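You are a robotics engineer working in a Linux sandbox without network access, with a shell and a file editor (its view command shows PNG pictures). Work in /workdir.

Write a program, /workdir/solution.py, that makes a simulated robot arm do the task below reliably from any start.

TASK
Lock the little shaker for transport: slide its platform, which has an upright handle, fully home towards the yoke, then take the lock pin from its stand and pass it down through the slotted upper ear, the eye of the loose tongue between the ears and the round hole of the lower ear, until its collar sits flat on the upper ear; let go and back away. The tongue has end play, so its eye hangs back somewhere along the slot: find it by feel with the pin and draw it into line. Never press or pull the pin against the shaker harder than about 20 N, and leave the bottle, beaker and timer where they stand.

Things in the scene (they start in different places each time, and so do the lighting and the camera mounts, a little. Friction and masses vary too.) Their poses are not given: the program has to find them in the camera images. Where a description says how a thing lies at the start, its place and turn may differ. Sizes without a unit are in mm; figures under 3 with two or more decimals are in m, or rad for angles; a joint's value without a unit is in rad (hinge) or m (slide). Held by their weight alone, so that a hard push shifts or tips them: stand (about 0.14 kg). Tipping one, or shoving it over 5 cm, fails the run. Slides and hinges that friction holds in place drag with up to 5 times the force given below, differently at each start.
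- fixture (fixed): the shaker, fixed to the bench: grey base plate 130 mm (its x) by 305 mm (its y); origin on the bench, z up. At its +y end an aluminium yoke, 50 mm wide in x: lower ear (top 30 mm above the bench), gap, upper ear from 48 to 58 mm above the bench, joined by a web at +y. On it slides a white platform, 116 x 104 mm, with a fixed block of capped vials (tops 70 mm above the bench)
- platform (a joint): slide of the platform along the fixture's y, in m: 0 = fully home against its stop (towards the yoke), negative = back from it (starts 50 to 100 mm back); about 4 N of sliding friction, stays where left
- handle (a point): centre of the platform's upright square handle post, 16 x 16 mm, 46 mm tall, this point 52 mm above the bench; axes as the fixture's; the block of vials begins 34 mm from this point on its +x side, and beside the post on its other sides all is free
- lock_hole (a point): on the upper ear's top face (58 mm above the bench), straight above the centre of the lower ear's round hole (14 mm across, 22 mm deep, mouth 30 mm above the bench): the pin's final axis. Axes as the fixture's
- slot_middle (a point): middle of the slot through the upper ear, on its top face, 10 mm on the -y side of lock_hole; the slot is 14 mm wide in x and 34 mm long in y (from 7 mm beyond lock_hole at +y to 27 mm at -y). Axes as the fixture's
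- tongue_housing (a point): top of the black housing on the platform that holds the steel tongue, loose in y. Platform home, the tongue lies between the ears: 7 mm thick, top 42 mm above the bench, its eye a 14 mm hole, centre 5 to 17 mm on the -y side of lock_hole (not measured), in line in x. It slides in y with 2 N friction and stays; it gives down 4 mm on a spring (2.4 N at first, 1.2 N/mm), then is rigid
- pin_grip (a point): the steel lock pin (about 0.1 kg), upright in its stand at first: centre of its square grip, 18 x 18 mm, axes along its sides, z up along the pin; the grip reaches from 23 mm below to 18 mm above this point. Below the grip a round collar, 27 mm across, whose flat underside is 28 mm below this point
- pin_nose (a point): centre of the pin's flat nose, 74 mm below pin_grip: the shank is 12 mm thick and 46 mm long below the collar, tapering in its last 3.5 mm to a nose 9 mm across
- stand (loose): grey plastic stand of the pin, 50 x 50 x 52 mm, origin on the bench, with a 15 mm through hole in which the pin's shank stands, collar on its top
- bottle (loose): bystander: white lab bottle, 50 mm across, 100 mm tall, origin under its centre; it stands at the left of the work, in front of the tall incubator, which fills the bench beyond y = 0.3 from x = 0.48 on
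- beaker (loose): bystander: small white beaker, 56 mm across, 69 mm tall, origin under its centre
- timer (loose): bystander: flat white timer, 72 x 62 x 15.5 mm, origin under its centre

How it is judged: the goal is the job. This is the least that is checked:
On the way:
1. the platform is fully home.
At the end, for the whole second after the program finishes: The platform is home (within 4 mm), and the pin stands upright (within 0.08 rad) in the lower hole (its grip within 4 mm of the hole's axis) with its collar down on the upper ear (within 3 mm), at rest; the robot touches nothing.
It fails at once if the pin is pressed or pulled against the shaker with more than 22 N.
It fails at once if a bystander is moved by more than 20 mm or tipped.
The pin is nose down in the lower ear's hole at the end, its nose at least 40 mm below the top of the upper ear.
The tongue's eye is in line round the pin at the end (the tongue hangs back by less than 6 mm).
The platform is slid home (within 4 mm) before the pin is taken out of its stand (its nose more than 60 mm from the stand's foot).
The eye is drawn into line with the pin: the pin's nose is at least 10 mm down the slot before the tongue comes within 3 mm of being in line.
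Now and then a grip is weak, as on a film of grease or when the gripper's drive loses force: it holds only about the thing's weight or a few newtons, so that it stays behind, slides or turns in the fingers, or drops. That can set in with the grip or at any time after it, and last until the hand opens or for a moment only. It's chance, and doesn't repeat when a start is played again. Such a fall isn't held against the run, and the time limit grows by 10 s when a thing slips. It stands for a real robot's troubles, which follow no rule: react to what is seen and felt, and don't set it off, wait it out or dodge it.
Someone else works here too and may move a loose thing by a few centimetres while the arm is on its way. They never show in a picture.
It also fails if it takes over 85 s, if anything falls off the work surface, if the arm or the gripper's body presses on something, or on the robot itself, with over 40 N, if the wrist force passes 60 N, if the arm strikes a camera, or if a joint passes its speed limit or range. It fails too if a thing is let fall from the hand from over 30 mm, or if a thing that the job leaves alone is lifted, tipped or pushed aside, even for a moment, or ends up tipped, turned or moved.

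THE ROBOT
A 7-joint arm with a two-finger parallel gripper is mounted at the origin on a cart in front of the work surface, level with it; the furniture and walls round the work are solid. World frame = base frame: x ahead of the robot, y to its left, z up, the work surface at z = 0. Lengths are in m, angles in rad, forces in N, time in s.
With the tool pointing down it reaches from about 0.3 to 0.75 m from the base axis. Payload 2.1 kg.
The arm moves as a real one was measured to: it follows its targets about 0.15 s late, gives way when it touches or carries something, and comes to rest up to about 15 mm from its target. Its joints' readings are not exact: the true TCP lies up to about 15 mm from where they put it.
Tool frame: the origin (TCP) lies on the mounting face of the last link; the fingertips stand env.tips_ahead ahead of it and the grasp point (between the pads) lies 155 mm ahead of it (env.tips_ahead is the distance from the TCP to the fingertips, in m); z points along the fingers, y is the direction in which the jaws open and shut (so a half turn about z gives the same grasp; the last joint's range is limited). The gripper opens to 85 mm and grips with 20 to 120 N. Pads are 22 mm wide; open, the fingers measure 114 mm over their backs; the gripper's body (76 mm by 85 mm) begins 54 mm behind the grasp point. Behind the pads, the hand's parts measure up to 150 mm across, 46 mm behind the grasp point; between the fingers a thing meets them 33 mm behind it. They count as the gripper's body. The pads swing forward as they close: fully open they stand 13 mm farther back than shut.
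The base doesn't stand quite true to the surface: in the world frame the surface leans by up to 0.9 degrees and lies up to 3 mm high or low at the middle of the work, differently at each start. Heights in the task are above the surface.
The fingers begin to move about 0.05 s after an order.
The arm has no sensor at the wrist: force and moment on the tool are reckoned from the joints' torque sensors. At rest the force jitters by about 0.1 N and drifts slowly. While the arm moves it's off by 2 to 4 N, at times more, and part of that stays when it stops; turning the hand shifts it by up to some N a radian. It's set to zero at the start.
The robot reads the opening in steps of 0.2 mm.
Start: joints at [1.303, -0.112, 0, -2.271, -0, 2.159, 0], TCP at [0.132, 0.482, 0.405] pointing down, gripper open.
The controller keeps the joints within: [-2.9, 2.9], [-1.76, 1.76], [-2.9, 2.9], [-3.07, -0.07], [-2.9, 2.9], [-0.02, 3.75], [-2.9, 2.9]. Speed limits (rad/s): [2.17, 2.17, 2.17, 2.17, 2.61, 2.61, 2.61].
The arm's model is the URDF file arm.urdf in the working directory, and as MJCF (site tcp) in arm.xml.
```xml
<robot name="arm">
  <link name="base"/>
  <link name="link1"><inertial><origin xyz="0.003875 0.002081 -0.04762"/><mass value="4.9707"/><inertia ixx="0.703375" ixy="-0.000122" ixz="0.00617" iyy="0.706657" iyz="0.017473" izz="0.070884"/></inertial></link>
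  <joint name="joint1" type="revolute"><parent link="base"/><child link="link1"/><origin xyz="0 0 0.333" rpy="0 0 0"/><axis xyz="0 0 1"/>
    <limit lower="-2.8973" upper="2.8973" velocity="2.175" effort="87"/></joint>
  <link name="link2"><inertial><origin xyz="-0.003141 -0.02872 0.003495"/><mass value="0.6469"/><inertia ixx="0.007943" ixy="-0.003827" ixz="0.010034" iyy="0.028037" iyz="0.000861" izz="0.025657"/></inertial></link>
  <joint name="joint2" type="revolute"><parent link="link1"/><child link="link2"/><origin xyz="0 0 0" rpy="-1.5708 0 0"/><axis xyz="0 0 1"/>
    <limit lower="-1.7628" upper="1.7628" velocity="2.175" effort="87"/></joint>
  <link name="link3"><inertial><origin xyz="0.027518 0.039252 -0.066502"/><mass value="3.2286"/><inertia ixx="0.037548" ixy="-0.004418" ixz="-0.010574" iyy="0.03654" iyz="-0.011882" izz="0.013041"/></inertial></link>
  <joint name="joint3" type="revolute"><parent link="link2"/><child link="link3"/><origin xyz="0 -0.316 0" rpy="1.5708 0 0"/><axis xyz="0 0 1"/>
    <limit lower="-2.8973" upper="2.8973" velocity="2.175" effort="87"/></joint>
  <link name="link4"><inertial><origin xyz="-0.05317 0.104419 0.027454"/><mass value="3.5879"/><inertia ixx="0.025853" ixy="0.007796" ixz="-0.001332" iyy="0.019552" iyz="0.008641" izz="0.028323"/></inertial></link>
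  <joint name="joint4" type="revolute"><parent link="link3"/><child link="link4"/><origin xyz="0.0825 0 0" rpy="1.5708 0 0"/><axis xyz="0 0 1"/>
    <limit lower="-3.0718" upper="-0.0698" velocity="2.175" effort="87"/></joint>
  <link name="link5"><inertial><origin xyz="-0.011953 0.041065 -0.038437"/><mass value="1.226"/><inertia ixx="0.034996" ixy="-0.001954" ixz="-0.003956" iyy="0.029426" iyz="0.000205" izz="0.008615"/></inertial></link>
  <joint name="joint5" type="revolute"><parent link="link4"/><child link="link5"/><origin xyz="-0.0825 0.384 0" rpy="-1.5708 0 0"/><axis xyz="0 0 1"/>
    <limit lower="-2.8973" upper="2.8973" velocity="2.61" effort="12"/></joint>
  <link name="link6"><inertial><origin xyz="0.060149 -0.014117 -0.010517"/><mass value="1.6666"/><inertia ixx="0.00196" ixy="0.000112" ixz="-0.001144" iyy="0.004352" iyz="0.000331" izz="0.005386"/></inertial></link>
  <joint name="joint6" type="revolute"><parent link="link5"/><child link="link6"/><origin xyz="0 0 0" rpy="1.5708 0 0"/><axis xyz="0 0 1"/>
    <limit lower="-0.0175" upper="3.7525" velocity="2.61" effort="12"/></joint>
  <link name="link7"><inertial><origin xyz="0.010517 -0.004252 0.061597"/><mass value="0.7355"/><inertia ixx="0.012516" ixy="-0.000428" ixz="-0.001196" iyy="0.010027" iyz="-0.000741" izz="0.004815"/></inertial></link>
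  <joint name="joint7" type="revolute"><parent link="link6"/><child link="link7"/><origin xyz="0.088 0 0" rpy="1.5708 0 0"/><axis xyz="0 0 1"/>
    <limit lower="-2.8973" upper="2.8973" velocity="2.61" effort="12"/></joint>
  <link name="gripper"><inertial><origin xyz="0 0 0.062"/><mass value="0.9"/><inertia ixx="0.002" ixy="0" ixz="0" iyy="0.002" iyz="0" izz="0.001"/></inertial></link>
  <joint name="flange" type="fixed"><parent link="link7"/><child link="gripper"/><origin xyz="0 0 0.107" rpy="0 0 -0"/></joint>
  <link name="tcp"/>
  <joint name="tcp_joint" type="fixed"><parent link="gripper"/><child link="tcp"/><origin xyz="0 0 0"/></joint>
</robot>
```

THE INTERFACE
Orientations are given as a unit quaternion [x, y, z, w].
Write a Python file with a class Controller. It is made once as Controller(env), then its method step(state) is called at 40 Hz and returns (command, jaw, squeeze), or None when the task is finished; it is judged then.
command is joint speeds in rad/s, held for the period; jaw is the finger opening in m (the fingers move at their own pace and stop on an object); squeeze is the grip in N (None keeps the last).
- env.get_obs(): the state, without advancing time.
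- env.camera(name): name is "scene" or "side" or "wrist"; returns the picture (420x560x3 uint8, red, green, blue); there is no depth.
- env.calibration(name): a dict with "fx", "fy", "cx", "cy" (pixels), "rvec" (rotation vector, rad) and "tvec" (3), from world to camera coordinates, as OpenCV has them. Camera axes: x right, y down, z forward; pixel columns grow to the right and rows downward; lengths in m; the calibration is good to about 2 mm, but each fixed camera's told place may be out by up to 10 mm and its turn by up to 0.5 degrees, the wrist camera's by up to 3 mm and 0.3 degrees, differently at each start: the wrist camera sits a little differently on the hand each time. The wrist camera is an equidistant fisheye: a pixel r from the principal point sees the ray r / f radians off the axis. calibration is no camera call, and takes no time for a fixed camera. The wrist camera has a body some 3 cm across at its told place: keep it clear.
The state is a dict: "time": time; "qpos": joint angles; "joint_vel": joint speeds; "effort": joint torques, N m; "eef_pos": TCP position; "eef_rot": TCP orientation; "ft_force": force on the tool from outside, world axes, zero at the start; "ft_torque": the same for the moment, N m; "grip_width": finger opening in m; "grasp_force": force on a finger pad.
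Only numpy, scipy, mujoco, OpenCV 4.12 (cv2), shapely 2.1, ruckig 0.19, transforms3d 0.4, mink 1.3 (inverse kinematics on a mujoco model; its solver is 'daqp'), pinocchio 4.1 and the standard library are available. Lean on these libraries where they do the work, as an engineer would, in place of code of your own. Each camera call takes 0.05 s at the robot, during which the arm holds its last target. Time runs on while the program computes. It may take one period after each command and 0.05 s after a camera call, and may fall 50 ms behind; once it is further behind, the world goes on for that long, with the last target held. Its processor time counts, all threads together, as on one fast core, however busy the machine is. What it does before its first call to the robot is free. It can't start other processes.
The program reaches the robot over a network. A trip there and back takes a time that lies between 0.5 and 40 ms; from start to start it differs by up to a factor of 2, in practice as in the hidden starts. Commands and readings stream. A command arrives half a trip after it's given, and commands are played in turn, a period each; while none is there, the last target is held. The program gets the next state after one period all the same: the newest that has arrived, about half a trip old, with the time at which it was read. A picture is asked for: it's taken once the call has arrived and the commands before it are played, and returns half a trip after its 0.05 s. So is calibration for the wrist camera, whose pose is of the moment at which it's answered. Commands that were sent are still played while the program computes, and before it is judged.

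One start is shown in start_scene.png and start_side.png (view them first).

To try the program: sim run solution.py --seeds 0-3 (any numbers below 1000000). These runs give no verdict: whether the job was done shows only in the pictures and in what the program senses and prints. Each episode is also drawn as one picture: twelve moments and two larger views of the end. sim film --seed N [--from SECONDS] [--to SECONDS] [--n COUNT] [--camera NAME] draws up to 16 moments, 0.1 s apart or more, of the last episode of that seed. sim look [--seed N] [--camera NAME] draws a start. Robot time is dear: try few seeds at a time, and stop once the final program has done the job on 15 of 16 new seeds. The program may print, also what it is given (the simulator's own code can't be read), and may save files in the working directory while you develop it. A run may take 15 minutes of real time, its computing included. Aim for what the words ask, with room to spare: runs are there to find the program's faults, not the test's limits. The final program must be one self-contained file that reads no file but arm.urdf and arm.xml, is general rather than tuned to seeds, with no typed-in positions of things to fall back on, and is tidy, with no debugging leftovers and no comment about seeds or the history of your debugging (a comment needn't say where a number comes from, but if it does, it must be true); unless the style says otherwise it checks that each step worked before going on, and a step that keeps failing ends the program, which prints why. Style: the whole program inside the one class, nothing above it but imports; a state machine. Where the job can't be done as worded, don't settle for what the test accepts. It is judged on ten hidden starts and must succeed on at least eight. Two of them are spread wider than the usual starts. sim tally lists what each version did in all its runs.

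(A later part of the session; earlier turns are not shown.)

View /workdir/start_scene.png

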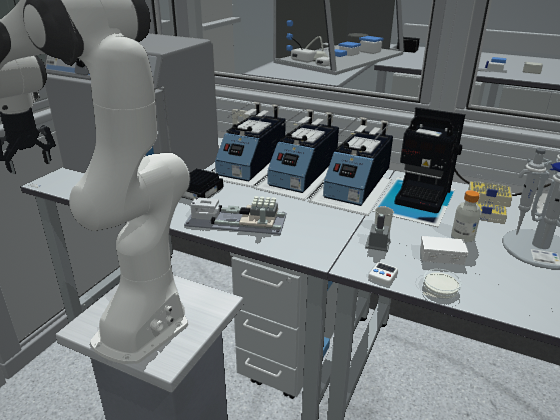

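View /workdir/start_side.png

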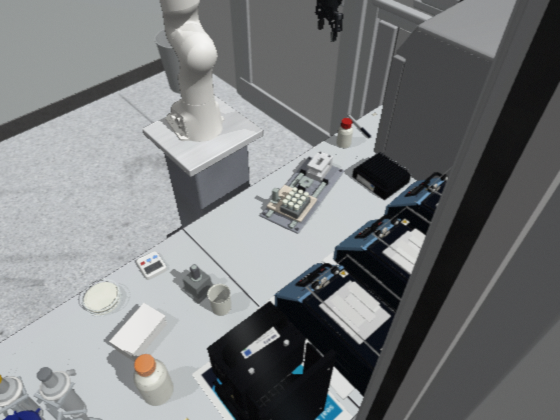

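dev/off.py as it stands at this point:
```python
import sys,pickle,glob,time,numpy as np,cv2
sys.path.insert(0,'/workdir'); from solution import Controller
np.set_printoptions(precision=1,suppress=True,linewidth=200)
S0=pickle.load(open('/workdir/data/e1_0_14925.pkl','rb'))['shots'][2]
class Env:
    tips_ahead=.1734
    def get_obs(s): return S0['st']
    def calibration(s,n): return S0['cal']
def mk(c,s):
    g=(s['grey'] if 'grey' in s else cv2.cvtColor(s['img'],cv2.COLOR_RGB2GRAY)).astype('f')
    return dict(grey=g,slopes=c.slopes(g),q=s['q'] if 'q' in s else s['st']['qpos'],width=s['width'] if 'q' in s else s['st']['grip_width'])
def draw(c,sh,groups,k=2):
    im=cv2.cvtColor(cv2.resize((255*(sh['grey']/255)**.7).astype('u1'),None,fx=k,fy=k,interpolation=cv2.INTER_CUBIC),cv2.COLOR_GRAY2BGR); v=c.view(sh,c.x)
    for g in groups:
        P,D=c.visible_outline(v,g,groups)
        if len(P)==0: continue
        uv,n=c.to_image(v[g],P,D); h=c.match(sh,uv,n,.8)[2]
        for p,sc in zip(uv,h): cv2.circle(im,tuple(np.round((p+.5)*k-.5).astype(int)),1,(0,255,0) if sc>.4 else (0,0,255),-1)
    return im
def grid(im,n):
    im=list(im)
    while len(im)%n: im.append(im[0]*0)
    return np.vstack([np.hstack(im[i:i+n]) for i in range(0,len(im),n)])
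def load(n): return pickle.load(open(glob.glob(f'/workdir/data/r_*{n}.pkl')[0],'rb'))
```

```bash
cd /workdir; cat > dev/t7.py <<'E'
from off import *
D=load('9757'); c=Controller(Env()); S=D['shots']
s=S[2]; sh=mk(c,s)
for r in (3,5,7,10):
    c.x=s['x0'].copy(); c.cov=s['cov0'].copy(); x,cov,sc=c.fit(sh,('shaker','platform'),r); print(r,sc,x[:20]*1e3)
    P=np.array([[-.06,-.2,0],[0,0,.058]]); pr=lambda x:c.project(c.apply(c.view(sh,x)['shaker'],P)).ravel(); print(pr(x)-pr(c.x))
J=np.array([(pr(c.x+1e-5*e)-pr(c.x))/1e-5 for e in np.eye(29)]).T; print('sd',np.sqrt(np.diag(J@c.cov@J.T)))
print(s['x0'][:20]*1e3)
E
python dev/t7.py
cat > dev/tr.py <<'E'
from off import *
D=load(sys.argv[1]); a,b=map(float,sys.argv[2:4]); k=int(sys.argv[4]) if len(sys.argv)>4 else 3
for l in [l for l in D['log'] if a<=l['st']['time']<=b][::k]: print('%.2f'%l['st']['time'],l['state'][:8],l['nose']*1e3,l['ref']*1e3,l['F'],'w%.1f g%.0f'%(l['st']['grip_width']*1e3,l['st']['grasp_force']),(l['st']['qpos']-l['q_ref'])*1e3)
E
python dev/tr.py 9757 21.3 25 4;  python dev/tr.py 9757 33.4 36.8 5; python dev/tr.py 9757 40.8 54 4
```

```text
3 {'shaker': np.float64(0.15372543850543494), 'platform': np.float64(0.15211239560757742)} [  1.1   3.4  -4.5  -5.5  18.3   5.2   2.8   0.9  -0.5  -0.1   1.    0.7  -0.5   0.7  -2.7  -0.5 496.6  11.2 283.3 -51.7]
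[ 2.7 -0.8  1.4 -1.3]
5 {'shaker': np.float64(0.5774663612940231), 'platform': np.float64(0.5524616579825085)} [ 12.3  -3.2   5.9 -10.2  17.2  -5.2  27.3   1.1  -0.4  -0.2   1.8  -0.2   0.2   1.4  -3.8   8.  489.7  21.9 279.7 -51.7]
[ 2.8 -9.   3.3 -8.4]
7 {'shaker': np.float64(0.5777189149321033), 'platform': np.float64(0.5526667020175551)} [ 12.3  -3.2   5.9 -10.2  17.2  -5.2  27.3   1.1  -0.4  -0.2   1.8  -0.2   0.2   1.4  -3.8   8.  489.7  21.9 279.7 -51.7]
[ 2.8 -9.   3.3 -8.4]
10 {'shaker': np.float64(0.5777053753238096), 'platform': np.float64(0.5527142511112668)} [ 12.3  -3.2   5.9 -10.2  17.2  -5.2  27.3   1.1  -0.4  -0.2   1.8  -0.2   0.2   1.4  -3.8   8.  489.7  21.9 279.7 -51.7]
[ 2.8 -9.   3.4 -8.4]
sd [3.1 2.8 2.1 2.8]
[ -2.6   5.4  -3.6  -3.6  12.9   2.7  -0.4   1.   -0.5  -0.1   0.6   0.1  -0.7   0.5  -7.6   1.2 495.9   7.1 286.6 -51.7]
21.30 grip_han [ -44.7 -172.6   64. ] [ -46.  -171.8   64. ] [ 0.7  0.2 -0.3] w60.0 g0 [ 0.9  2.  -0.6  1.9 -0.   3.7 -0.4]
21.40 grip_han [ -44.9 -172.5   64.2] [ -46.  -171.8   64. ] [ 0.6  0.  -0.3] w60.0 g0 [ 0.9  1.4 -0.6  1.9  0.   2.3 -0.4]
21.50 grip_han [ -45.2 -172.3   64.1] [ -46.  -171.8   64. ] [ 0.6  0.3 -0. ] w60.0 g0 [ 0.9  1.1 -0.6  1.7  0.   1.2 -0.4]
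21.60 grip_han [ -45.4 -172.1   63.9] [ -46.  -171.8   64. ] [ 0.3 -0.   0.2] w59.5 g0 [ 0.9  1.2 -0.6  1.3  0.   0.8 -0.4]
21.70 grip_han [ -45.6 -172.    63.8] [ -46.  -171.8   64. ] [ 0.1 -0.1  0.2] w45.5 g0 [ 0.9  1.2 -0.6  1.   0.   0.8 -0.4]
21.80 grip_han [ -45.6 -172.    63.8] [ -46.  -171.8   64. ] [ 0.2 -0.1  0.2] w30.4 g0 [ 0.9  1.2 -0.6  1.   0.   0.8 -0.4]
21.90 grip_han [ -45.6 -172.    63.8] [ -46.  -171.8   64. ] [-1.1 -2.2  4.9] w15.6 g18 [ 0.9  1.1 -0.7  1.  -0.1  0.8 -0.4]
22.00 grip_han [ -45.7 -172.1   64. ] [ -46.  -171.8   64. ] [ 4.6 -2.6 -6.7] w15.1 g70 [ 0.2  0.5 -0.2  0.7 -0.3  0.6 -0.4]
22.10 slide_ho [ -45.7 -172.1   64. ] [ -46.  -166.8   64. ] [ 4.5 -2.6 -5.7] w15.1 g70 [-7.6  6.8 -0.3 10.7 -0.4 -3.2 -8.2]
22.20 slide_ho [ -45.6 -172.    64. ] [ -46.  -161.8   64. ] [ 0.7 -2.7 -0.6] w15.1 g71 [-15.4  12.8  -0.3  19.8  -0.6  -5.2 -15.8]
22.30 slide_ho [ -45.6 -171.8   64. ] [ -46.  -156.8   64. ] [ 0.3 -7.  -1. ] w15.1 g71 [-23.   18.   -0.4  27.2  -0.7  -5.1 -22.6]
22.40 slide_ho [ -45.5 -171.6   63.9] [ -46.  -151.8   64. ] [  0.1 -11.7  -1.5] w15.1 g71 [-30.8  22.4  -0.5  32.8  -0.8  -2.3 -29.6]
22.50 slide_ho [ -45.5 -169.8   63.9] [ -46.  -146.8   64. ] [  0.2 -13.1  -0.6] w15.1 g71 [-36.2  25.7  -0.5  37.4  -1.   -2.  -34.9]
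22.60 slide_ho [ -45.3 -164.1   63.9] [ -46.  -141.8   64. ] [ -0.8 -12.2   0. ] w15.1 g71 [-35.1  25.5  -0.6  37.4  -1.1  -4.1 -33.9]
22.70 slide_ho [ -45.1 -156.    63.8] [ -46.  -136.8   64. ] [ -0.6 -12.   -0.7] w15.1 g71 [-30.2  22.4  -0.6  32.8  -1.3  -4.1 -28.9]
22.80 slide_ho [ -44.9 -147.6   63.8] [ -46.  -131.8   64. ] [  0.4 -12.2  -0.7] w15.1 g71 [-24.6  18.8  -0.6  26.9  -1.4  -2.5 -23.3]
22.90 slide_ho [ -44.7 -140.1   63.8] [ -46.  -126.8   64. ] [  1.1 -11.7  -0.8] w15.1 g71 [-20.4  16.   -0.7  22.4  -1.6  -0.8 -18.9]
23.00 slide_ho [ -44.6 -133.5   63.7] [ -46.  -122.9   64. ] [  0.5 -11.5  -1.1] w15.1 g71 [-16.1  13.4  -0.7  18.1  -1.8   0.9 -14.5]
23.10 slide_ho [ -44.5 -127.8   63.7] [ -46.  -120.4   64. ] [  1.4 -10.7  -1.5] w15.1 g71 [-10.4  10.   -0.7  12.8  -1.9   2.3  -8.7]
23.20 slide_ho [ -44.3 -122.9   63.7] [ -46.  -119.2   64. ] [  2.3 -11.1  -2.6] w15.1 g71 [-3.9  6.9 -0.7  8.5 -2.   1.6 -2.2]
23.30 slide_ho [ -44.3 -119.6   63.7] [ -46.  -118.2   64. ] [  2.4 -15.5  -4.8] w15.1 g70 [ 0.2  5.  -0.7  5.9 -2.1  1.   2. ]
23.40 slide_ho [ -44.4 -119.7   63.7] [ -46.  -117.2   64. ] [  6.7 -16.   -8.6] w15.1 g70 [-1.4  6.  -1.   7.5 -2.5  0.4  0.9]
23.50 slide_ho [ -44.3 -119.7   63.7] [ -46.  -116.2   64. ] [  6.4 -15.9  -8.2] w15.1 g70 [-3.2  7.1 -1.   9.2 -2.5 -0.2 -0.9]
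23.60 slide_ho [ -44.3 -119.7   63.7] [ -46.  -115.2   64. ] [  5.  -16.2  -7.3] w15.1 g70 [-4.9  8.2 -1.  10.8 -2.5 -0.5 -2.5]
23.70 slide_ho [ -44.3 -119.6   63.6] [ -46.  -114.2   64. ] [  3.4 -16.6  -4.7] w15.1 g71 [-6.6  9.3 -1.  12.2 -2.6 -0.6 -4. ]
23.80 slide_ho [ -44.3 -119.6   63.6] [ -46.  -113.2   64. ] [  2.7 -17.8  -3.9] w15.1 g71 [-8.3 10.2 -1.  13.5 -2.6 -0.5 -5.5]
23.90 slide_ho [ -44.3 -119.5   63.6] [ -45.8 -113.9   63.7] [  2.7 -19.7  -4.1] w15.1 g71 [-7.1  7.6 -0.9 10.1 -2.6  1.9 -4.1]
24.00 slide_ho [ -44.3 -119.4   63.6] [ -44.8 -120.2   62.2] [  3.3 -21.6  -5.2] w15.1 g71 [ 3.2 -5.1 -0.9 -3.9 -2.4  3.4  6.2]
24.10 slide_ho [ -44.3 -119.7   63.6] [ -43.9 -125.4   61.1] [  2.1 -15.4  -2.2] w15.1 g71 [ 11.4 -14.8  -1.3 -15.1  -2.2   5.1  13.8]
24.20 slide_ho [ -44.2 -119.8   63.7] [ -43.6 -129.2   61.1] [  0.7 -11.2   0.5] w15.1 g71 [ 17.4 -19.3  -1.4 -21.6  -2.1   6.4  18.5]
24.30 slide_ho [ -44.2 -120.    63.7] [ -43.5 -131.8   61.4] [ 0.2 -7.5  1.3] w15.1 g72 [ 21.6 -20.4  -1.4 -23.4  -2.    3.7  21.7]
24.40 slide_ho [ -44.2 -120.1   63.7] [ -43.5 -133.5   61.8] [-0.2 -4.6  1.3] w15.1 g72 [ 24.1 -19.8  -1.1 -22.9  -2.    0.   23.8]
24.50 slide_ho [ -44.2 -120.1   63.7] [ -43.7 -134.6   62.1] [-0.4 -3.1  0.6] w15.1 g71 [ 24.1 -19.3   0.6 -22.3  -1.9  -2.4  24.9]
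24.60 slide_ho [ -44.2 -120.2   63.7] [ -44.2 -120.2   63.7] [ 1.5 -2.9 -6.1] w15.6 g36 [-2.3  0.   2.   0.   0.   0.  -0.5]
24.70 slide_ho [ -44.1 -119.    63.2] [ -44.2 -120.2   63.7] [0.3 0.9 0.7] w29.6 g0 [-2.3  0.6  4.  -0.6  0.  -0.  -0.9]
24.80 slide_ho [ -43.6 -117.9   63.2] [ -44.2 -120.2   63.7] [0.3 0.8 0.9] w44.5 g0 [ 0.2  0.6  4.  -0.8  0.   0.  -1. ]
24.90 slide_ho [ -43.8 -117.3   62.9] [ -44.2 -120.2   63.7] [0.3 0.4 0.8] w50.0 g0 [ 1.1  0.6  4.  -1.6  0.   0.  -0.9]
25.00 slide_ho [ -44.1 -117.1   62.6] [ -44.2 -120.2   63.8] [0.5 0.3 0.6] w50.0 g0 [ 1.   0.8  4.1 -2.4 -0.   0.2 -0.9]
33.42 grip_pin [-102.5 -342.1   84. ] [-102.8 -341.5   83.8] [-0.4  0.6  0.7] w84.9 g0 [ 0.7  0.6 -0.5  1.3 -1.3  0.4 -0.5]
33.62 grip_pin [-102.5 -342.1   84. ] [-102.8 -341.5   83.8] [-0.5  0.7  0.5] w78.4 g0 [ 0.7  0.6 -0.5  1.3 -1.3  0.4 -0.5]
33.74 grip_pin [-102.5 -342.    84. ] [-102.8 -341.5   83.8] [-0.4  0.6  0.5] w61.1 g0 [ 0.7  0.6 -0.5  1.2 -1.3  0.4 -0.5]
33.87 grip_pin [-102.6 -342.    83.9] [-102.8 -341.5   83.8] [-0.5  0.8  0.5] w42.2 g0 [ 0.6  0.6 -0.5  1.1 -1.3  0.4 -0.5]
33.99 grip_pin [-102.6 -342.    83.9] [-102.8 -341.5   83.8] [-0.5  0.5  0.5] w22.3 g0 [ 0.6  0.6 -0.5  1.  -1.3  0.4 -0.5]
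34.12 grip_pin [-102.6 -342.    84.3] [-102.8 -341.5   83.8] [-0.2  0.6 -0.5] w17.0 g70 [ 0.5 -0.3 -0.5  0.6 -1.2  0.4 -0.5]
34.24 lift_pin [-102.8 -342.     5.9] [-102.8 -341.6    6. ] [-0.1  0.3  1.9] w17.0 g70 [ 1.   0.2 -1.   0.1 -0.9  1.  -0.7]
34.37 lift_pin [-102.8 -341.9    6. ] [-102.8 -341.6    8.8] [ 0.1 -0.4  0.6] w17.0 g70 [-1.   5.5  0.7 -0.4 -0.7  6.4 -0.8]
34.49 lift_pin [-103.4 -341.4    6.1] [-102.8 -341.6   15.4] [-0.2 -0.4 -0.9] w17.0 g70 [-2.7 17.   1.8 -1.7 -0.6 17.1 -0.9]
34.62 lift_pin [-103.6 -341.1    8.5] [-102.8 -341.6   24. ] [-0.   0.  -1.2] w17.0 g70 [-2.4 28.6  1.5 -2.4 -0.6 27.5 -0.9]
34.74 lift_pin [-103.  -342.    16.4] [-102.8 -341.6   32.8] [ 0.2 -0.3 -2.7] w17.0 g70 [-2.3 31.4  1.2 -0.6 -0.7 29.5 -0.8]
34.87 lift_pin [-102.8 -342.5   27.6] [-102.8 -341.6   41.5] [ 1.6 -0.3 -2. ] w17.0 g70 [-2.2 26.9  1.  -0.5 -0.8 26.1 -0.7]
34.99 lift_pin [-103.2 -342.2   38.4] [-102.8 -341.6   50.2] [ 0.6 -0.5 -0.9] w17.0 g70 [-2.1 21.   0.8 -3.3 -0.9 23.4 -0.6]
35.12 lift_pin [-103.7 -341.6   47.7] [-102.8 -341.6   57.1] [ 0.9  0.5 -0.9] w17.0 g70 [-1.8 14.6  0.6 -5.8 -1.  19.4 -0.5]
35.24 lift_pin [-103.8 -341.2   55.9] [-102.8 -341.6   60.3] [ 0.6  0.3 -0.8] w17.0 g70 [-1.3  5.2  0.5 -5.1 -1.   9.4 -0.5]
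35.37 lift_pin [-104.  -340.9   61.6] [-102.8 -341.6   60.7] [ 0.2 -0.1 -1.3] w17.0 g70 [-1.  -4.5  0.4 -3.7 -0.9 -1.6 -0.6]
35.49 lift_pin [-103.9 -341.1   62.9] [-102.8 -341.6   61.9] [-0.2 -0.4 -1.4] w17.0 g70 [-1.  -4.2  0.3 -3.3 -0.9 -1.2 -0.6]
35.62 lift_pin [-104.1 -340.8   62.4] [-102.8 -341.6   69.6] [-0.2 -0.3 -1.9] w17.0 g70 [-1.   8.6  0.3 -7.9 -1.  14.8 -0.5]
35.74 lift_pin [-103.8 -341.2   64.1] [-102.8 -341.6   83.7] [-0.5  0.1 -2.2] w17.0 g70 [ -1.1  28.6   0.2 -14.4  -1.3  41.3  -0.3]
35.87 lift_pin [-102.6 -342.4   73.1] [-102.8 -341.6   97.5] [ 0.4  0.9 -2.6] w17.0 g70 [ -0.8  38.1   0.2 -14.1  -1.6  51.3  -0.1]
35.99 lift_pin [-101.8 -343.3   89.9] [-102.8 -341.6  104.7] [ 0.7 -0.  -1.1] w17.0 g70 [-0.5 25.   0.1 -6.2 -1.3 32.1 -0. ]
36.12 lift_pin [-102.5 -342.5  105.3] [-102.8 -341.6  105.7] [ 0.3  0.1 -1.5] w17.0 g70 [-0.5  1.3  0.1  0.4 -0.6  3.  -0. ]
36.24 lift_pin [-103.6 -341.2  111.3] [-102.8 -341.6  105.7] [-0.3  0.9 -0.2] w17.0 g70 [ -0.5 -10.9   0.1  -0.2  -0.6  -9.1   0. ]
36.37 lift_pin [-104.3 -340.3  108.6] [-102.8 -341.6  105.7] [ 0.3  0.1 -0.9] w17.0 g70 [-0.5 -6.8  0.1 -0.9 -0.6 -8.8 -0. ]
36.49 lift_pin [-104.4 -340.2  105. ] [-102.8 -341.6  105.7] [ 0.3 -0.4 -1.1] w17.0 g70 [-0.5 -0.3  0.1 -0.9 -0.6 -5.1 -0. ]
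36.62 lift_pin [-104.  -340.6  103.6] [-102.8 -341.6  105.7] [ 0.8 -0.5 -1.9] w17.0 g70 [-0.5  2.6  0.1 -0.9 -0.6 -1.4  0. ]
40.80 feel_for [  0.6 -10.7  68.5] [  0.2 -10.4  68. ] [ 1.5 -0.7 -1.3] w17.0 g70 [-1.4 -0.7  1.2  0.6  0.1 -0.2 -1.2]
40.90 feel_for [  0.6 -10.6  68.5] [  0.1 -10.6  67. ] [ 1.7 -0.8 -1.2] w17.0 g70 [-1.3 -2.6  1.4  1.   0.2 -2.5 -1.1]
41.00 feel_for [  0.1 -10.2  67.8] [  0.1 -10.8  65.4] [ 2.  -1.  -0.9] w17.0 g70 [ 0.4 -4.9  0.8  1.4  0.4 -6.5 -1.1]
41.10 feel_for [-1.  -9.9 66.3] [  0.  -11.   64.2] [ 1.9 -0.8 -0.7] w17.0 g70 [ 0.5 -5.4  0.8  0.6  0.5 -9.  -1. ]
41.20 feel_for [ -1.5 -10.1  64.6] [ -0. -11.  64.] [ 2.1 -1.2 -0.5] w17.0 g70 [ 0.3 -2.7  0.6 -0.4  0.5 -6.3 -1. ]
41.30 feel_for [ -1.3 -10.3  63.2] [ -0. -11.  64.] [ 2.2 -0.7 -0.2] w17.0 g70 [ 0.3  0.7  0.2 -0.4  0.5 -2.8 -1. ]
41.40 feel_for [ -0.9 -10.4  62.8] [ -0. -11.  64.] [ 1.6 -0.7 -0.2] w17.0 g70 [ 0.3  1.9  0.2 -0.4  0.5 -0.9 -1. ]
41.50 feel_for [ -0.6 -10.5  63. ] [ -0. -11.  64.] [ 1.4 -0.6  0.1] w17.0 g70 [ 0.3  1.7  0.2 -0.4  0.5 -0.  -1. ]
41.60 feel_for [ -0.4 -10.6  63.3] [ -0. -11.  64.] [ 1.5 -0.4 -0.2] w17.0 g70 [ 0.3  1.2  0.2 -0.4  0.5  0.  -1. ]
41.70 feel_for [ -0.3 -10.6  63.6] [ -0. -11.  64.] [ 1.2 -0.6 -0.1] w17.0 g70 [ 0.3  0.5  0.2 -0.4  0.5 -0.  -1. ]
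41.80 feel_for [ -0.2 -10.6  63.6] [ -0. -11.  63.] [-0.1 -0.1  0. ] w17.0 g70 [ 0.1 -1.6  0.3  0.2  0.5 -2.6 -1. ]
41.90 feel_for [ -0.2 -10.6  63.6] [ -0. -11.  61.] [-0.1 -0.   0. ] w17.0 g70 [-0.1 -5.5  0.6  1.4  0.6 -7.7 -1. ]
42.00 feel_for [  0.2 -10.9  63.3] [ -0. -11.  59.] [0.3 0.  0.4] w17.0 g70 [ -0.4  -8.6   0.5   2.4   0.6 -10.5  -0.6]
42.10 feel_for [  0.2 -11.   61.7] [ -0. -11.  57.] [ 0.2 -0.1  0.4] w17.0 g70 [ -0.5  -9.7   0.5   2.3   0.6 -11.1  -0.6]
42.20 feel_for [  0.  -10.9  59.3] [ -0. -11.  55.] [ 0.1 -0.4  0.3] w17.0 g70 [ -0.6  -9.1   0.7   1.8   0.6 -10.5  -0.7]
42.30 feel_for [  0.  -10.9  56.9] [ -0. -11.  53.] [ 0.1 -0.4  0.1] w17.0 g70 [ -0.7  -8.1   0.8   2.    0.7 -10.   -0.7]
42.40 feel_for [  0.1 -10.9  54.8] [ -0. -11.  51.] [ 0.3 -0.2  0.2] w17.0 g70 [ -0.8  -7.5   0.9   2.4   0.7 -10.   -0.7]
42.50 feel_for [  0.1 -11.1  52.8] [ -0. -11.  49.] [ 0.4 -0.1 -0.3] w17.0 g70 [ -0.9  -7.4   0.7   2.7   0.8 -10.3  -0.7]
42.60 feel_for [  0.1 -11.1  50.9] [ -0. -11.  47.] [ 0.3  0.1 -0.5] w17.0 g70 [ -1.   -7.6   0.6   2.7   0.8 -10.4  -0.7]
42.70 feel_for [  0.1 -11.1  48.9] [ -0. -11.  45.] [ 0.2  0.1 -0.9] w17.0 g70 [ -1.   -7.9   0.7   2.5   0.8 -10.4  -0.8]
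42.80 feel_for [  0.1 -11.1  46.9] [ -0. -11.  43.] [-0.4 -1.  -1.2] w17.0 g70 [ -1.1  -8.1   0.8   2.2   0.8 -10.3  -0.8]
42.90 feel_for [  0.  -11.   44.9] [ -0. -11.  41.] [-0.9 -0.7 -1.3] w17.0 g70 [ -1.1  -8.2   0.9   1.9   0.9 -10.2  -0.8]
43.00 feel_for [  0.  -11.   42.9] [ -0. -11.  39.] [-0.3 -0.4 -0.9] w17.0 g70 [ -1.1  -8.4   0.9   1.8   0.9 -10.1  -0.8]
43.10 feel_for [  0.2 -11.   41.2] [ -0. -11.  37.] [-1.  -0.2  1.1] w17.0 g70 [ -1.1  -8.7   0.9   1.9   0.9 -10.3  -0.9]
43.20 feel_for [  0.6 -11.1  40.6] [ -0.  -11.   35.4] [-0.8  0.   2.2] w17.0 g70 [ -1.1 -10.7   1.    2.5   1.  -11.9  -0.9]
43.30 feel_for [  0.7 -11.1  40.1] [ -0.  -11.   34.2] [-1.   0.2  2.7] w17.0 g70 [ -1.1 -12.3   1.    2.2   1.  -12.5  -0.9]
43.40 feel_for [  0.7 -11.1  39.2] [ -0. -11.  33.] [-1.  -0.   3.4] w17.0 g70 [ -1.1 -13.5   1.    1.7   1.  -12.6  -0.9]
43.50 feel_for [  0.7 -11.1  38.6] [ -0.  -11.   31.8] [-0.5 -0.1  4. ] w17.0 g70 [ -1.1 -14.7   1.    2.    1.1 -14.2  -0.9]
43.60 feel_for [  0.7 -11.1  38.1] [ -0.  -11.   30.6] [-0.4 -0.1  4.3] w17.0 g70 [ -1.1 -16.1   1.    2.4   1.1 -16.2  -1. ]
43.70 feel_for [  0.7 -11.1  37.5] [ -0.  -11.   29.4] [-0.5 -0.3  4.8] w17.0 g70 [ -1.  -17.4   1.1   2.8   1.1 -18.1  -0.9]
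43.80 feel_for [  0.7 -11.   36.9] [ -0.  -11.   28.2] [-0.4 -0.4  5.3] w17.0 g71 [ -1.  -18.5   1.1   3.3   1.1 -19.9  -1. ]
43.90 feel_for [  0.8 -11.   36.5] [ -0. -11.  27.] [-0.6 -0.6  7.4] w17.0 g71 [ -0.8 -20.3   1.1   3.6   1.2 -21.9  -1. ]
44.00 feel_for [  0.7 -11.   36.4] [ -0.1 -11.1  27.6] [-0.8 -0.4  8.4] w17.0 g71 [ -0.6 -18.7   1.1   3.1   1.1 -19.5  -0.8]
44.10 feel_for [  0.8 -11.   36.3] [ -0.3 -11.2  30.3] [-0.8 -0.3  9.1] w17.0 g71 [ -0.4 -12.2   1.1   2.4   1.1 -11.9  -0.4]
44.20 feel_for [  0.7 -11.   36.6] [ -0.6 -11.3  32.6] [-0.5 -0.7  6.4] w17.0 g71 [ 0.  -7.7  1.   2.1  1.  -7.1 -0. ]
44.30 feel_for [  0.7 -11.   37.2] [ -0.6 -11.5  34.2] [-0.  -0.6  4.6] w17.0 g71 [ 0.3 -5.8  1.   1.6  1.  -4.6  0.4]
44.40 feel_for [  0.6 -11.1  38.4] [ -0.7 -11.7  35.4] [-0.2 -0.4  3.7] w17.0 g71 [ 0.6 -5.7  0.9  1.6  1.  -4.6  0.8]
44.50 feel_for [  0.6 -11.1  39.4] [  0.6 -11.1  39.4] [ 0.3 -0.6  2.7] w17.0 g71 [-0.  0.  0. -0. -0.  0.  0.]
44.60 feel_for [  0.6 -11.1  40. ] [  0.5 -11.1  39.8] [ 0.3 -0.9  1.4] w17.0 g71 [-0.2  0.1  0.2  0.6  0.  -0.8 -0. ]
44.70 feel_for [  0.5 -11.1  40. ] [  0.4 -11.   41.4] [ 0.6 -0.8  1.2] w17.0 g71 [-0.3  3.4  0.2 -0.4  0.3  4.1 -0.2]
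44.80 feel_for [  0.5 -11.1  40.2] [  0.2 -11.   43.5] [ 0.6 -0.9  0.7] w17.0 g71 [-0.5  7.5  0.3 -1.2  0.6  9.5 -0.5]
44.90 feel_for [  0.5 -11.1  41.1] [  0.  -11.   44.8] [ 0.6 -1.5  0.3] w17.0 g71 [-0.6  9.1  0.4 -0.1  0.8  9.3 -0.7]
45.00 feel_for [ -0. -11.  42.] [  0. -11.  45.] [ 0.9 -1.5 -1.7] w17.0 g70 [-0.7  7.7  0.4  1.   0.8  4.6 -0.8]
45.10 feel_for [ -0.1 -11.   42.1] [  0.  -11.2  45. ] [ 1.3 -1.3 -2.1] w17.0 g70 [-0.4  7.1  0.4  0.9  0.8  3.9 -0.4]
45.20 feel_for [ -0.1 -11.   42.3] [  0.  -12.4  45. ] [ 1.2 -1.3 -2. ] w17.0 g70 [ 1.8  6.   0.5 -0.2  0.8  4.   1.9]
45.30 feel_for [ -0.1 -11.1  42.7] [ -0.  -13.9  45. ] [ 1.2 -1.1 -1.9] w17.0 g70 [ 4.6  4.1  0.3 -1.5  0.8  3.5  4.8]
45.40 feel_for [ -0.1 -11.9  43.5] [ -0.  -14.5  45. ] [ 1.8 -1.  -1.8] w17.0 g70 [ 5.7  2.3 -1.  -1.3  0.8  1.8  6. ]
45.50 feel_for [ -0.1 -13.1  44.4] [ -0.  -14.5  45. ] [ 1.8 -0.8 -1.9] w17.0 g70 [ 4.   1.  -1.5 -0.4  0.8  0.1  6. ]
45.60 feel_for [ -0.1 -14.1  44.8] [ -0.  -14.5  45. ] [ 1.4 -0.9 -1.9] w17.0 g70 [ 2.  -0.  -1.5 -0.4  0.8  0.1  6. ]
45.70 feel_for [ -0.2 -14.5  44.9] [ -0.  -14.5  44. ] [-0.  -0.1  0. ] w17.0 g70 [ 1.3 -2.2 -1.5  0.1  0.8 -2.5  5.7]
45.80 feel_for [ -0.2 -14.5  44.9] [ -0.  -14.5  42. ] [ 0.1 -0.1 -0. ] w17.0 g70 [ 1.3 -6.4 -1.5  0.9  0.9 -7.6  4.8]
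45.90 feel_for [ -0.2 -14.5  44.6] [ -0.  -14.5  40. ] [-0.3 -0.1  0.4] w17.0 g70 [  1.3 -10.   -1.5   1.8   0.9 -12.2   3.6]
46.00 feel_for [ -0.2 -14.4  43.2] [ -0.  -14.5  38. ] [-0.6  0.2  0.8] w17.0 g70 [  1.3 -11.2  -1.4   2.4   1.  -14.3   2.4]
46.10 feel_for [ -0.1 -14.5  41.1] [ -0.  -14.5  36.2] [-1.4  1.1  2.6] w17.0 g70 [  1.3 -10.2  -1.4   2.7   1.  -13.9   1.4]
46.20 feel_for [ -0.1 -14.5  40.1] [ -0.  -14.5  35. ] [-2.   0.8  4. ] w17.0 g70 [  1.3 -10.5  -1.4   3.1   1.  -14.9   0.6]
46.30 feel_for [ -0.1 -14.4  39.8] [ -0.  -14.5  33.8] [-2.1  0.8  4.8] w17.0 g70 [  1.4 -12.5  -1.5   3.3   1.1 -17.    0.4]
46.40 feel_for [ -0.1 -14.4  39.3] [ -0.  -14.5  32.6] [-2.   0.6  5.5] w17.0 g70 [  1.4 -14.6  -1.4   2.8   1.1 -17.9   0.4]
46.50 feel_for [ -0.1 -14.4  38.7] [ -0.  -14.5  31.4] [-2.1  0.9  6.2] w17.0 g71 [  1.4 -16.3  -1.4   2.2   1.1 -18.3   0.3]
46.60 feel_for [ -0.1 -14.4  38.1] [ -0.  -14.5  30.2] [-2.4  0.6  6.7] w17.0 g71 [  1.4 -17.6  -1.4   2.2   1.1 -19.4   0.3]
46.70 feel_for [ -0.  -14.5  37.5] [ -0.  -14.5  29. ] [-2.5  0.8  7.5] w17.0 g71 [  1.4 -18.8  -1.4   2.6   1.1 -21.2   0.3]
46.80 feel_for [  0.1 -14.5  37. ] [ -0.5 -14.3  30.7] [-2.4  0.8  9.4] w17.0 g71 [  1.3 -12.6  -1.4   3.9   1.1 -16.1   0.3]
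46.90 feel_for [  0.2 -14.5  37.1] [ -1.3 -14.2  33.5] [-2.4  0.4  9.1] w17.0 g71 [ 1.4 -4.7 -1.4  5.4  1.1 -9.2  0.4]
47.00 feel_for [  0.1 -14.5  37.7] [ -1.9 -14.1  35.8] [-2.1  0.2  7.4] w17.0 g71 [ 1.5 -0.1 -1.4  5.6  1.  -4.  -0.3]
47.10 feel_for [ -0.  -14.6  39. ] [ -2.5 -14.1  37.7] [-1.6  0.3  5.6] w17.0 g71 [ 1.6  1.5 -1.4  5.6  1.  -1.3 -1.6]
47.20 feel_for [ -0.1 -14.6  40.6] [ -2.9 -14.   39.1] [-1.1  0.2  3.7] w17.0 g71 [ 1.5  1.4 -1.4  6.   1.  -1.2 -1.5]
47.30 feel_for [ -0.2 -14.6  41.6] [ -0.2 -14.6  41.4] [-0.7 -0.1  2.2] w17.0 g70 [ 0.1 -0.4 -0.1 -0.   0.  -0.3 -0.1]
47.40 feel_for [ -0.3 -14.6  41.8] [ -0.2 -14.6  42.1] [-0.3 -0.1  0.9] w17.0 g70 [ 0.1  0.  -0.3 -1.2  0.2  1.8 -0.4]
47.50 feel_for [ -0.3 -14.6  41.8] [ -0.1 -14.5  43.6] [-0.3 -0.2  1. ] w17.0 g70 [ 0.   2.1 -0.5 -3.9  0.4  8.  -1.2]
47.60 feel_for [ -0.3 -14.6  41.8] [ -0.  -14.5  44.8] [-0.2 -0.3  0.4] w17.0 g70 [-0.   3.6 -0.6 -5.8  0.7 12.6 -1.8]
47.70 feel_for [ -0.3 -14.6  42.2] [ -0.  -14.5  45. ] [ 0.  -0.3 -0.3] w17.0 g70 [ 0.   3.9 -0.7 -4.7  0.7 10.7 -1.9]
47.80 feel_for [ -0.3 -14.6  42.9] [  0.  -14.4  45. ] [ 0.3  0.  -0. ] w17.0 g70 [-0.   3.5 -0.8 -2.2  0.7  6.1 -2.1]
47.90 feel_for [ -0.3 -14.7  43.8] [  0.  -13.4  45. ] [0.4 0.1 0.2] w17.0 g70 [-1.9  3.2 -0.9  0.4  0.7  2.1 -4.1]
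48.00 feel_for [ -0.3 -14.5  44.3] [  0.  -11.2  45. ] [ 0.7 -0.1  0.3] w17.0 g70 [-5.8  3.5 -1.   2.7  0.7  0.  -8.4]
48.10 feel_for [ -0.2 -13.7  44.6] [ 0.  -8.9 45. ] [ 0.4 -0.4  0.8] w17.0 g70 [ -8.6   3.9  -1.1   4.    0.7  -0.6 -11.5]
48.20 feel_for [ -0.2 -11.5  44.7] [ 0.  -7.6 45. ] [ 0.7 -0.9  1. ] w17.0 g70 [-7.1  3.3 -0.8  3.6  0.7 -0.9 -9.7]
48.30 feel_for [-0.1 -8.6 44.7] [ 0.  -7.5 45. ] [ 0.6 -0.4  1.4] w17.0 g70 [-2.1  1.8 -0.2  1.6  0.7 -0.9 -4.3]
48.40 feel_for [-0.1 -6.5 44.8] [ 0.  -7.5 45. ] [ 0.8 -0.3  1.5] w17.0 g70 [ 1.9  0.2 -0.2 -0.   0.7 -0.9 -0.2]
48.50 feel_for [-0.  -6.3 45. ] [ 0.  -7.5 45. ] [ 0.6 -0.4  1.5] w17.0 g70 [ 2.3 -0.3 -0.2 -0.2  0.7 -0.9  0.8]
48.60 feel_for [-0.1 -6.5 45. ] [ 0.  -7.5 45. ] [ 0.7 -0.2  1.5] w17.0 g70 [ 2.  -0.3 -0.2 -0.2  0.7 -0.9  0.8]
48.70 feel_for [-0.1 -6.7 45. ] [ 0.  -7.5 45. ] [0.9 0.  1.4] w17.0 g70 [ 1.6 -0.3 -0.2 -0.2  0.7 -0.9  0.7]
48.80 feel_for [-0.2 -6.8 44.9] [ 0.  -7.5 45. ] [1.2 0.1 1.4] w17.0 g70 [ 1.3 -0.2 -0.2 -0.2  0.7 -0.9  0.8]
48.90 feel_for [-0.2 -6.9 45. ] [ 0.  -7.5 45. ] [1.3 0.1 1.5] w17.0 g70 [ 1.1 -0.3 -0.2 -0.2  0.7 -0.9  0.8]
49.00 feel_for [-0.2 -6.9 44.9] [ 0.  -7.5 45. ] [1.3 0.  1.6] w17.0 g70 [ 1.2 -0.2 -0.2 -0.3  0.7 -0.9  0.8]
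49.10 feel_for [-0.2 -6.9 44.9] [ 0.  -7.5 45. ] [1.3 0.  1.6] w17.0 g70 [ 1.1 -0.2 -0.2 -0.3  0.7 -0.9  0.8]
49.20 feel_for [-0.2 -6.9 45. ] [ 0.  -7.5 45. ] [1.3 0.  1.5] w17.0 g70 [ 1.1 -0.2 -0.2 -0.2  0.7 -0.9  0.8]
49.30 feel_for [-0.2 -6.9 45. ] [ 0.  -7.5 45. ] [1.3 0.  1.5] w17.0 g70 [ 1.1 -0.3 -0.2 -0.2  0.7 -0.9  0.8]
49.40 feel_for [-0.2 -7.  45. ] [ 0.  -7.5 45. ] [ 1.5 -0.1  1.4] w17.0 g70 [ 0.9 -0.3 -0.2 -0.2  0.7 -0.9  0.8]
49.50 feel_for [-0.2 -7.  45. ] [-0.  -7.5 43. ] [ 0.1 -0.1 -0.1] w17.0 g70 [ 0.9 -4.5 -0.2  0.7  0.7 -6.   0.7]
49.60 feel_for [-0.2 -7.1 44.9] [-0.  -7.5 41. ] [-0.3 -0.   0.2] w17.0 g70 [  0.8  -8.6  -0.3   1.5   0.8 -10.8   0.7]
49.70 feel_for [-0.2 -7.4 44.2] [-0.  -7.5 39. ] [-0.6 -0.3  0.6] w17.0 g70 [  0.4 -11.5  -0.3   2.    0.7 -13.8   0.7]
49.80 feel_for [-0.2 -7.5 42.4] [-0.  -7.5 37. ] [-0.4 -0.8  0.9] w17.0 g70 [  0.1 -12.2  -0.3   1.6   0.7 -13.8   0.7]
49.90 feel_for [-0.2 -7.5 40.1] [-0.  -7.5 35. ] [-0.8 -1.   1.2] w17.0 g70 [  0.2 -11.5  -0.3   1.5   0.7 -13.    0.6]
50.00 feel_for [-0.2 -7.5 37.7] [-0.  -7.5 33. ] [-1.2 -0.4  0.9] w17.0 g70 [  0.2 -10.5  -0.3   1.7   0.8 -12.6   0.6]
50.10 feel_for [-0.2 -7.5 35.6] [-0.  -7.5 31. ] [-1.6 -0.6  1.1] w17.0 g70 [  0.2  -9.9  -0.3   2.1   0.4 -12.8   0.6]
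50.20 feel_for [-0.2 -7.5 33.6] [-0.  -7.5 29. ] [-1.6 -0.6  1.2] w17.0 g70 [  0.3  -9.9  -0.3   2.2   0.  -13.1   0.5]
50.30 feel_for [-0.2 -7.5 31.6] [-0.  -7.5 27. ] [-1.6 -0.2  1.3] w17.0 g70 [  0.3 -10.   -0.3   2.1   0.1 -13.1   0.5]
50.40 feel_for [-0.1 -7.5 29.8] [-0.  -7.5 25.2] [-2.5  0.4  6.9] w17.0 g72 [  0.3 -10.   -0.4   1.9   0.2 -12.4   0.4]
50.50 feel_for [ 0.1 -7.6 29.8] [-1.  -7.3 27.6] [-3.1  0.5  7.8] w17.0 g71 [ 0.5 -2.1 -0.3  4.6  0.1 -6.6  0.7]
50.60 feel_for [-0.1 -7.6 29.9] [-1.8 -7.3 29.5] [-2.1 -0.   4.4] w17.0 g71 [ 0.7  3.4 -0.3  6.1  0.1 -2.7  0.5]
50.70 draw_eye [-0.4 -7.7 30. ] [-0.4 -7.6 29.9] [-0.1 -0.1  1.3] w17.0 g70 [-0.1 -0.1 -0.  -0.1  0.   0.1 -0.4]
50.80 draw_eye [-0.4 -7.7 30.1] [-0.4 -7.6 30.3] [-0.3 -0.5  1.8] w17.0 g70 [-0.1  0.5 -0.1 -0.2  0.   1.1 -0.7]
50.90 draw_eye [-0.3 -7.8 30.2] [-0.4 -7.6 31. ] [-0.4 -0.4  1.2] w17.0 g70 [-0.1  1.7 -0.1 -0.4  0.   2.7 -0.7]
51.00 draw_eye [-0.2 -7.8 30.5] [-0.4 -7.6 31.4] [-1.  -0.1  1.3] w17.0 g70 [-0.   1.9 -0.2 -0.6  0.   3.4 -0.7]
51.10 draw_eye [-0.2 -7.8 30.9] [-0.4 -7.6 31.4] [-0.8  0.   1.1] w17.0 g70 [-0.   0.9 -0.2 -0.6  0.   2.6 -0.7]
51.20 draw_eye [-0.2 -7.8 31.3] [-0.4 -6.4 31.4] [-1.  -0.1  1.1] w17.0 g70 [-2.3  0.9 -0.2  0.4  0.   1.5 -3. ]
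51.30 draw_eye [-0.3 -7.7 31.3] [-0.4 -5.2 31.4] [-0.3 -0.2  0.5] w17.0 g70 [-4.6  1.2 -0.3  1.1 -0.   1.2 -5.3]
51.40 draw_eye [-0.3 -7.4 31.7] [-0.4 -4.  31.4] [-0.6 -0.7  0.5] w17.0 g70 [-6.3  0.7 -0.3  1.5 -0.   0.9 -7.5]
51.50 draw_eye [-0.2 -6.9 32. ] [-0.4 -2.8 31.4] [-0.3 -1.7  0. ] w17.0 g70 [-7.5  0.2 -0.3  1.8 -0.   0.6 -8.7]
51.60 draw_eye [-0.2 -6.4 32.1] [-0.4 -1.6 31.4] [-0.6 -2.2 -0. ] w17.0 g70 [-8.8  0.3 -0.4  2.3 -0.   0.4 -9.4]
51.70 draw_eye [-0.1 -5.1 32. ] [-0.4 -0.5 31.4] [-1.1 -2.3  0.6] w17.0 g70 [-8.4  1.1 -0.4  3.  -0.1  0.1 -8.6]
51.80 draw_eye [-0.  -3.1 31.8] [-0.4  0.4 31.4] [-0.4 -2.1  0.8] w17.0 g70 [-6.2  1.4 -0.4  2.8 -0.1 -0.1 -6.3]
51.90 draw_eye [-0.  -1.  31.7] [-0.4  0.8 31.4] [-0.5 -2.1  0.8] w17.0 g70 [-2.9  0.9 -0.4  1.9 -0.1 -0.2 -3.2]
52.00 seat_pin [ 0.1  0.5 31.5] [ 0.1  0.5 31.5] [-0.9 -2.1  0.2] w17.0 g70 [0. 0. 0. 0. 0. 0. 0.]
52.10 seat_pin [ 0.2  1.1 31.6] [ 0.1  0.5 29.5] [-0.5 -0.2 -0.4] w17.0 g70 [ 1.4 -4.5 -0.1  0.7  0.  -5.1  1.3]
52.20 seat_pin [-0.   1.1 31.2] [ 0.1  0.5 27.5] [ 0.1 -0.1 -0.2] w17.0 g70 [ 1.4 -8.9 -0.1  0.4 -0.1 -9.3  1.3]
52.30 seat_pin [-0.1  1.1 30.4] [ 0.1  0.5 25.5] [ 0.2 -0.5 -0. ] w17.0 g70 [  1.5 -12.6  -0.1  -1.5  -0.3  -9.5   1.2]
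52.40 seat_pin [-0.   1.1 28.8] [ 0.1  0.5 23.5] [ 0.3 -0.2  0.1] w17.0 g70 [  1.5 -14.1  -0.2  -2.3  -0.3  -9.3   1.2]
52.50 seat_pin [-0.   1.1 26.7] [ 0.1  0.5 21.5] [0.2 0.3 0.2] w17.0 g70 [  1.6 -13.7  -0.2  -1.8  -0.2  -9.9   1.2]
52.60 seat_pin [-0.   1.1 24.4] [ 0.1  0.5 19.5] [ 0.4 -0.2  0.6] w17.0 g70 [  1.6 -12.6  -0.3  -1.3  -0.2  -9.9   1.2]
52.70 seat_pin [ 0.   1.2 22.2] [ 0.1  0.5 17.5] [0.1 0.2 0.7] w17.0 g70 [  1.7 -11.8  -0.3  -0.7  -0.1 -10.1   1.1]
52.80 seat_pin [ 0.   1.2 20.2] [ 0.1  0.5 15.5] [0.3 0.1 0.3] w17.0 g70 [  1.7 -11.5  -0.3  -0.3  -0.1 -10.7   1.1]
52.90 seat_pin [ 0.   1.2 18.3] [ 0.1  0.5 13.5] [-0.1  0.5  0.3] w17.0 g70 [  1.8 -11.5  -0.3   0.1   0.  -11.5   1. ]
53.00 seat_pin [ 0.   1.2 16.3] [ 0.1  0.5 11.5] [-0.2  0.5  0.5] w17.0 g70 [  1.8 -11.5  -0.3   0.5   0.1 -12.3   1. ]
53.10 seat_pin [ 0.1  1.2 14.4] [0.1 0.5 9.5] [-0.1  0.3  0.6] w17.0 g70 [  1.9 -11.4  -0.3   0.8   0.1 -12.8   0.9]
53.20 seat_pin [ 0.   1.2 12.3] [0.1 0.5 7.5] [0.2 0.8 0.5] w17.0 g70 [  1.9 -11.5  -0.3   0.4   0.2 -12.1   0.9]
53.30 seat_pin [ 0.3  1.2 11.9] [-0.3  0.9  9.2] [-1.4  1.6  6.1] w17.0 g71 [ 1.2 -5.6 -0.2  1.6  0.  -6.5  0.4]
53.40 seat_pin [ 0.2  1.2 12. ] [-0.6  1.3 10.8] [-0.5  1.3  3.5] w17.0 g70 [ 0.5 -1.1 -0.2  2.4 -0.  -2.8  0.1]
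53.50 release [ 0.   1.3 12. ] [ 0.1  1.3 12. ] [0.6 0.5 0.1] w17.6 g37 [ 0.  -0.3 -0.  -0.3 -0.   0.   0.6]
53.60 release [-0.8  2.3 11.4] [ 0.1  1.3 12. ] [-1.5  3.   0.6] w31.5 g0 [ 0.  -0.3  1.3 -1.7  0.  -0.7  0.7]
53.70 release [-1.8  3.1 10.8] [ 0.1  1.3 12. ] [-1.7  2.7  0.7] w46.5 g0 [ 0.1 -0.3  2.4 -3.5 -0.  -0.7  0.8]
53.80 release [-3.2  3.6 10.1] [ 0.1  1.3 12. ] [-2.   2.1  0.5] w50.0 g0 [ 0.3 -0.9  2.4 -6.2 -0.  -0.7  1.7]
53.90 release [-3.4  4.  88.4] [-0.1  1.2 90.4] [-2.1  1.9  0.6] w50.0 g0 [ 1.3 -1.9  2.3 -8.  -0.  -0.   3.5]
54.00 release [-3.3  4.1 88.7] [-0.1  1.2 93.4] [-1.8  1.9  0.5] w50.0 g0 [ 1.6  4.4  2.3 -8.9 -0.1  7.7  4. ]
```

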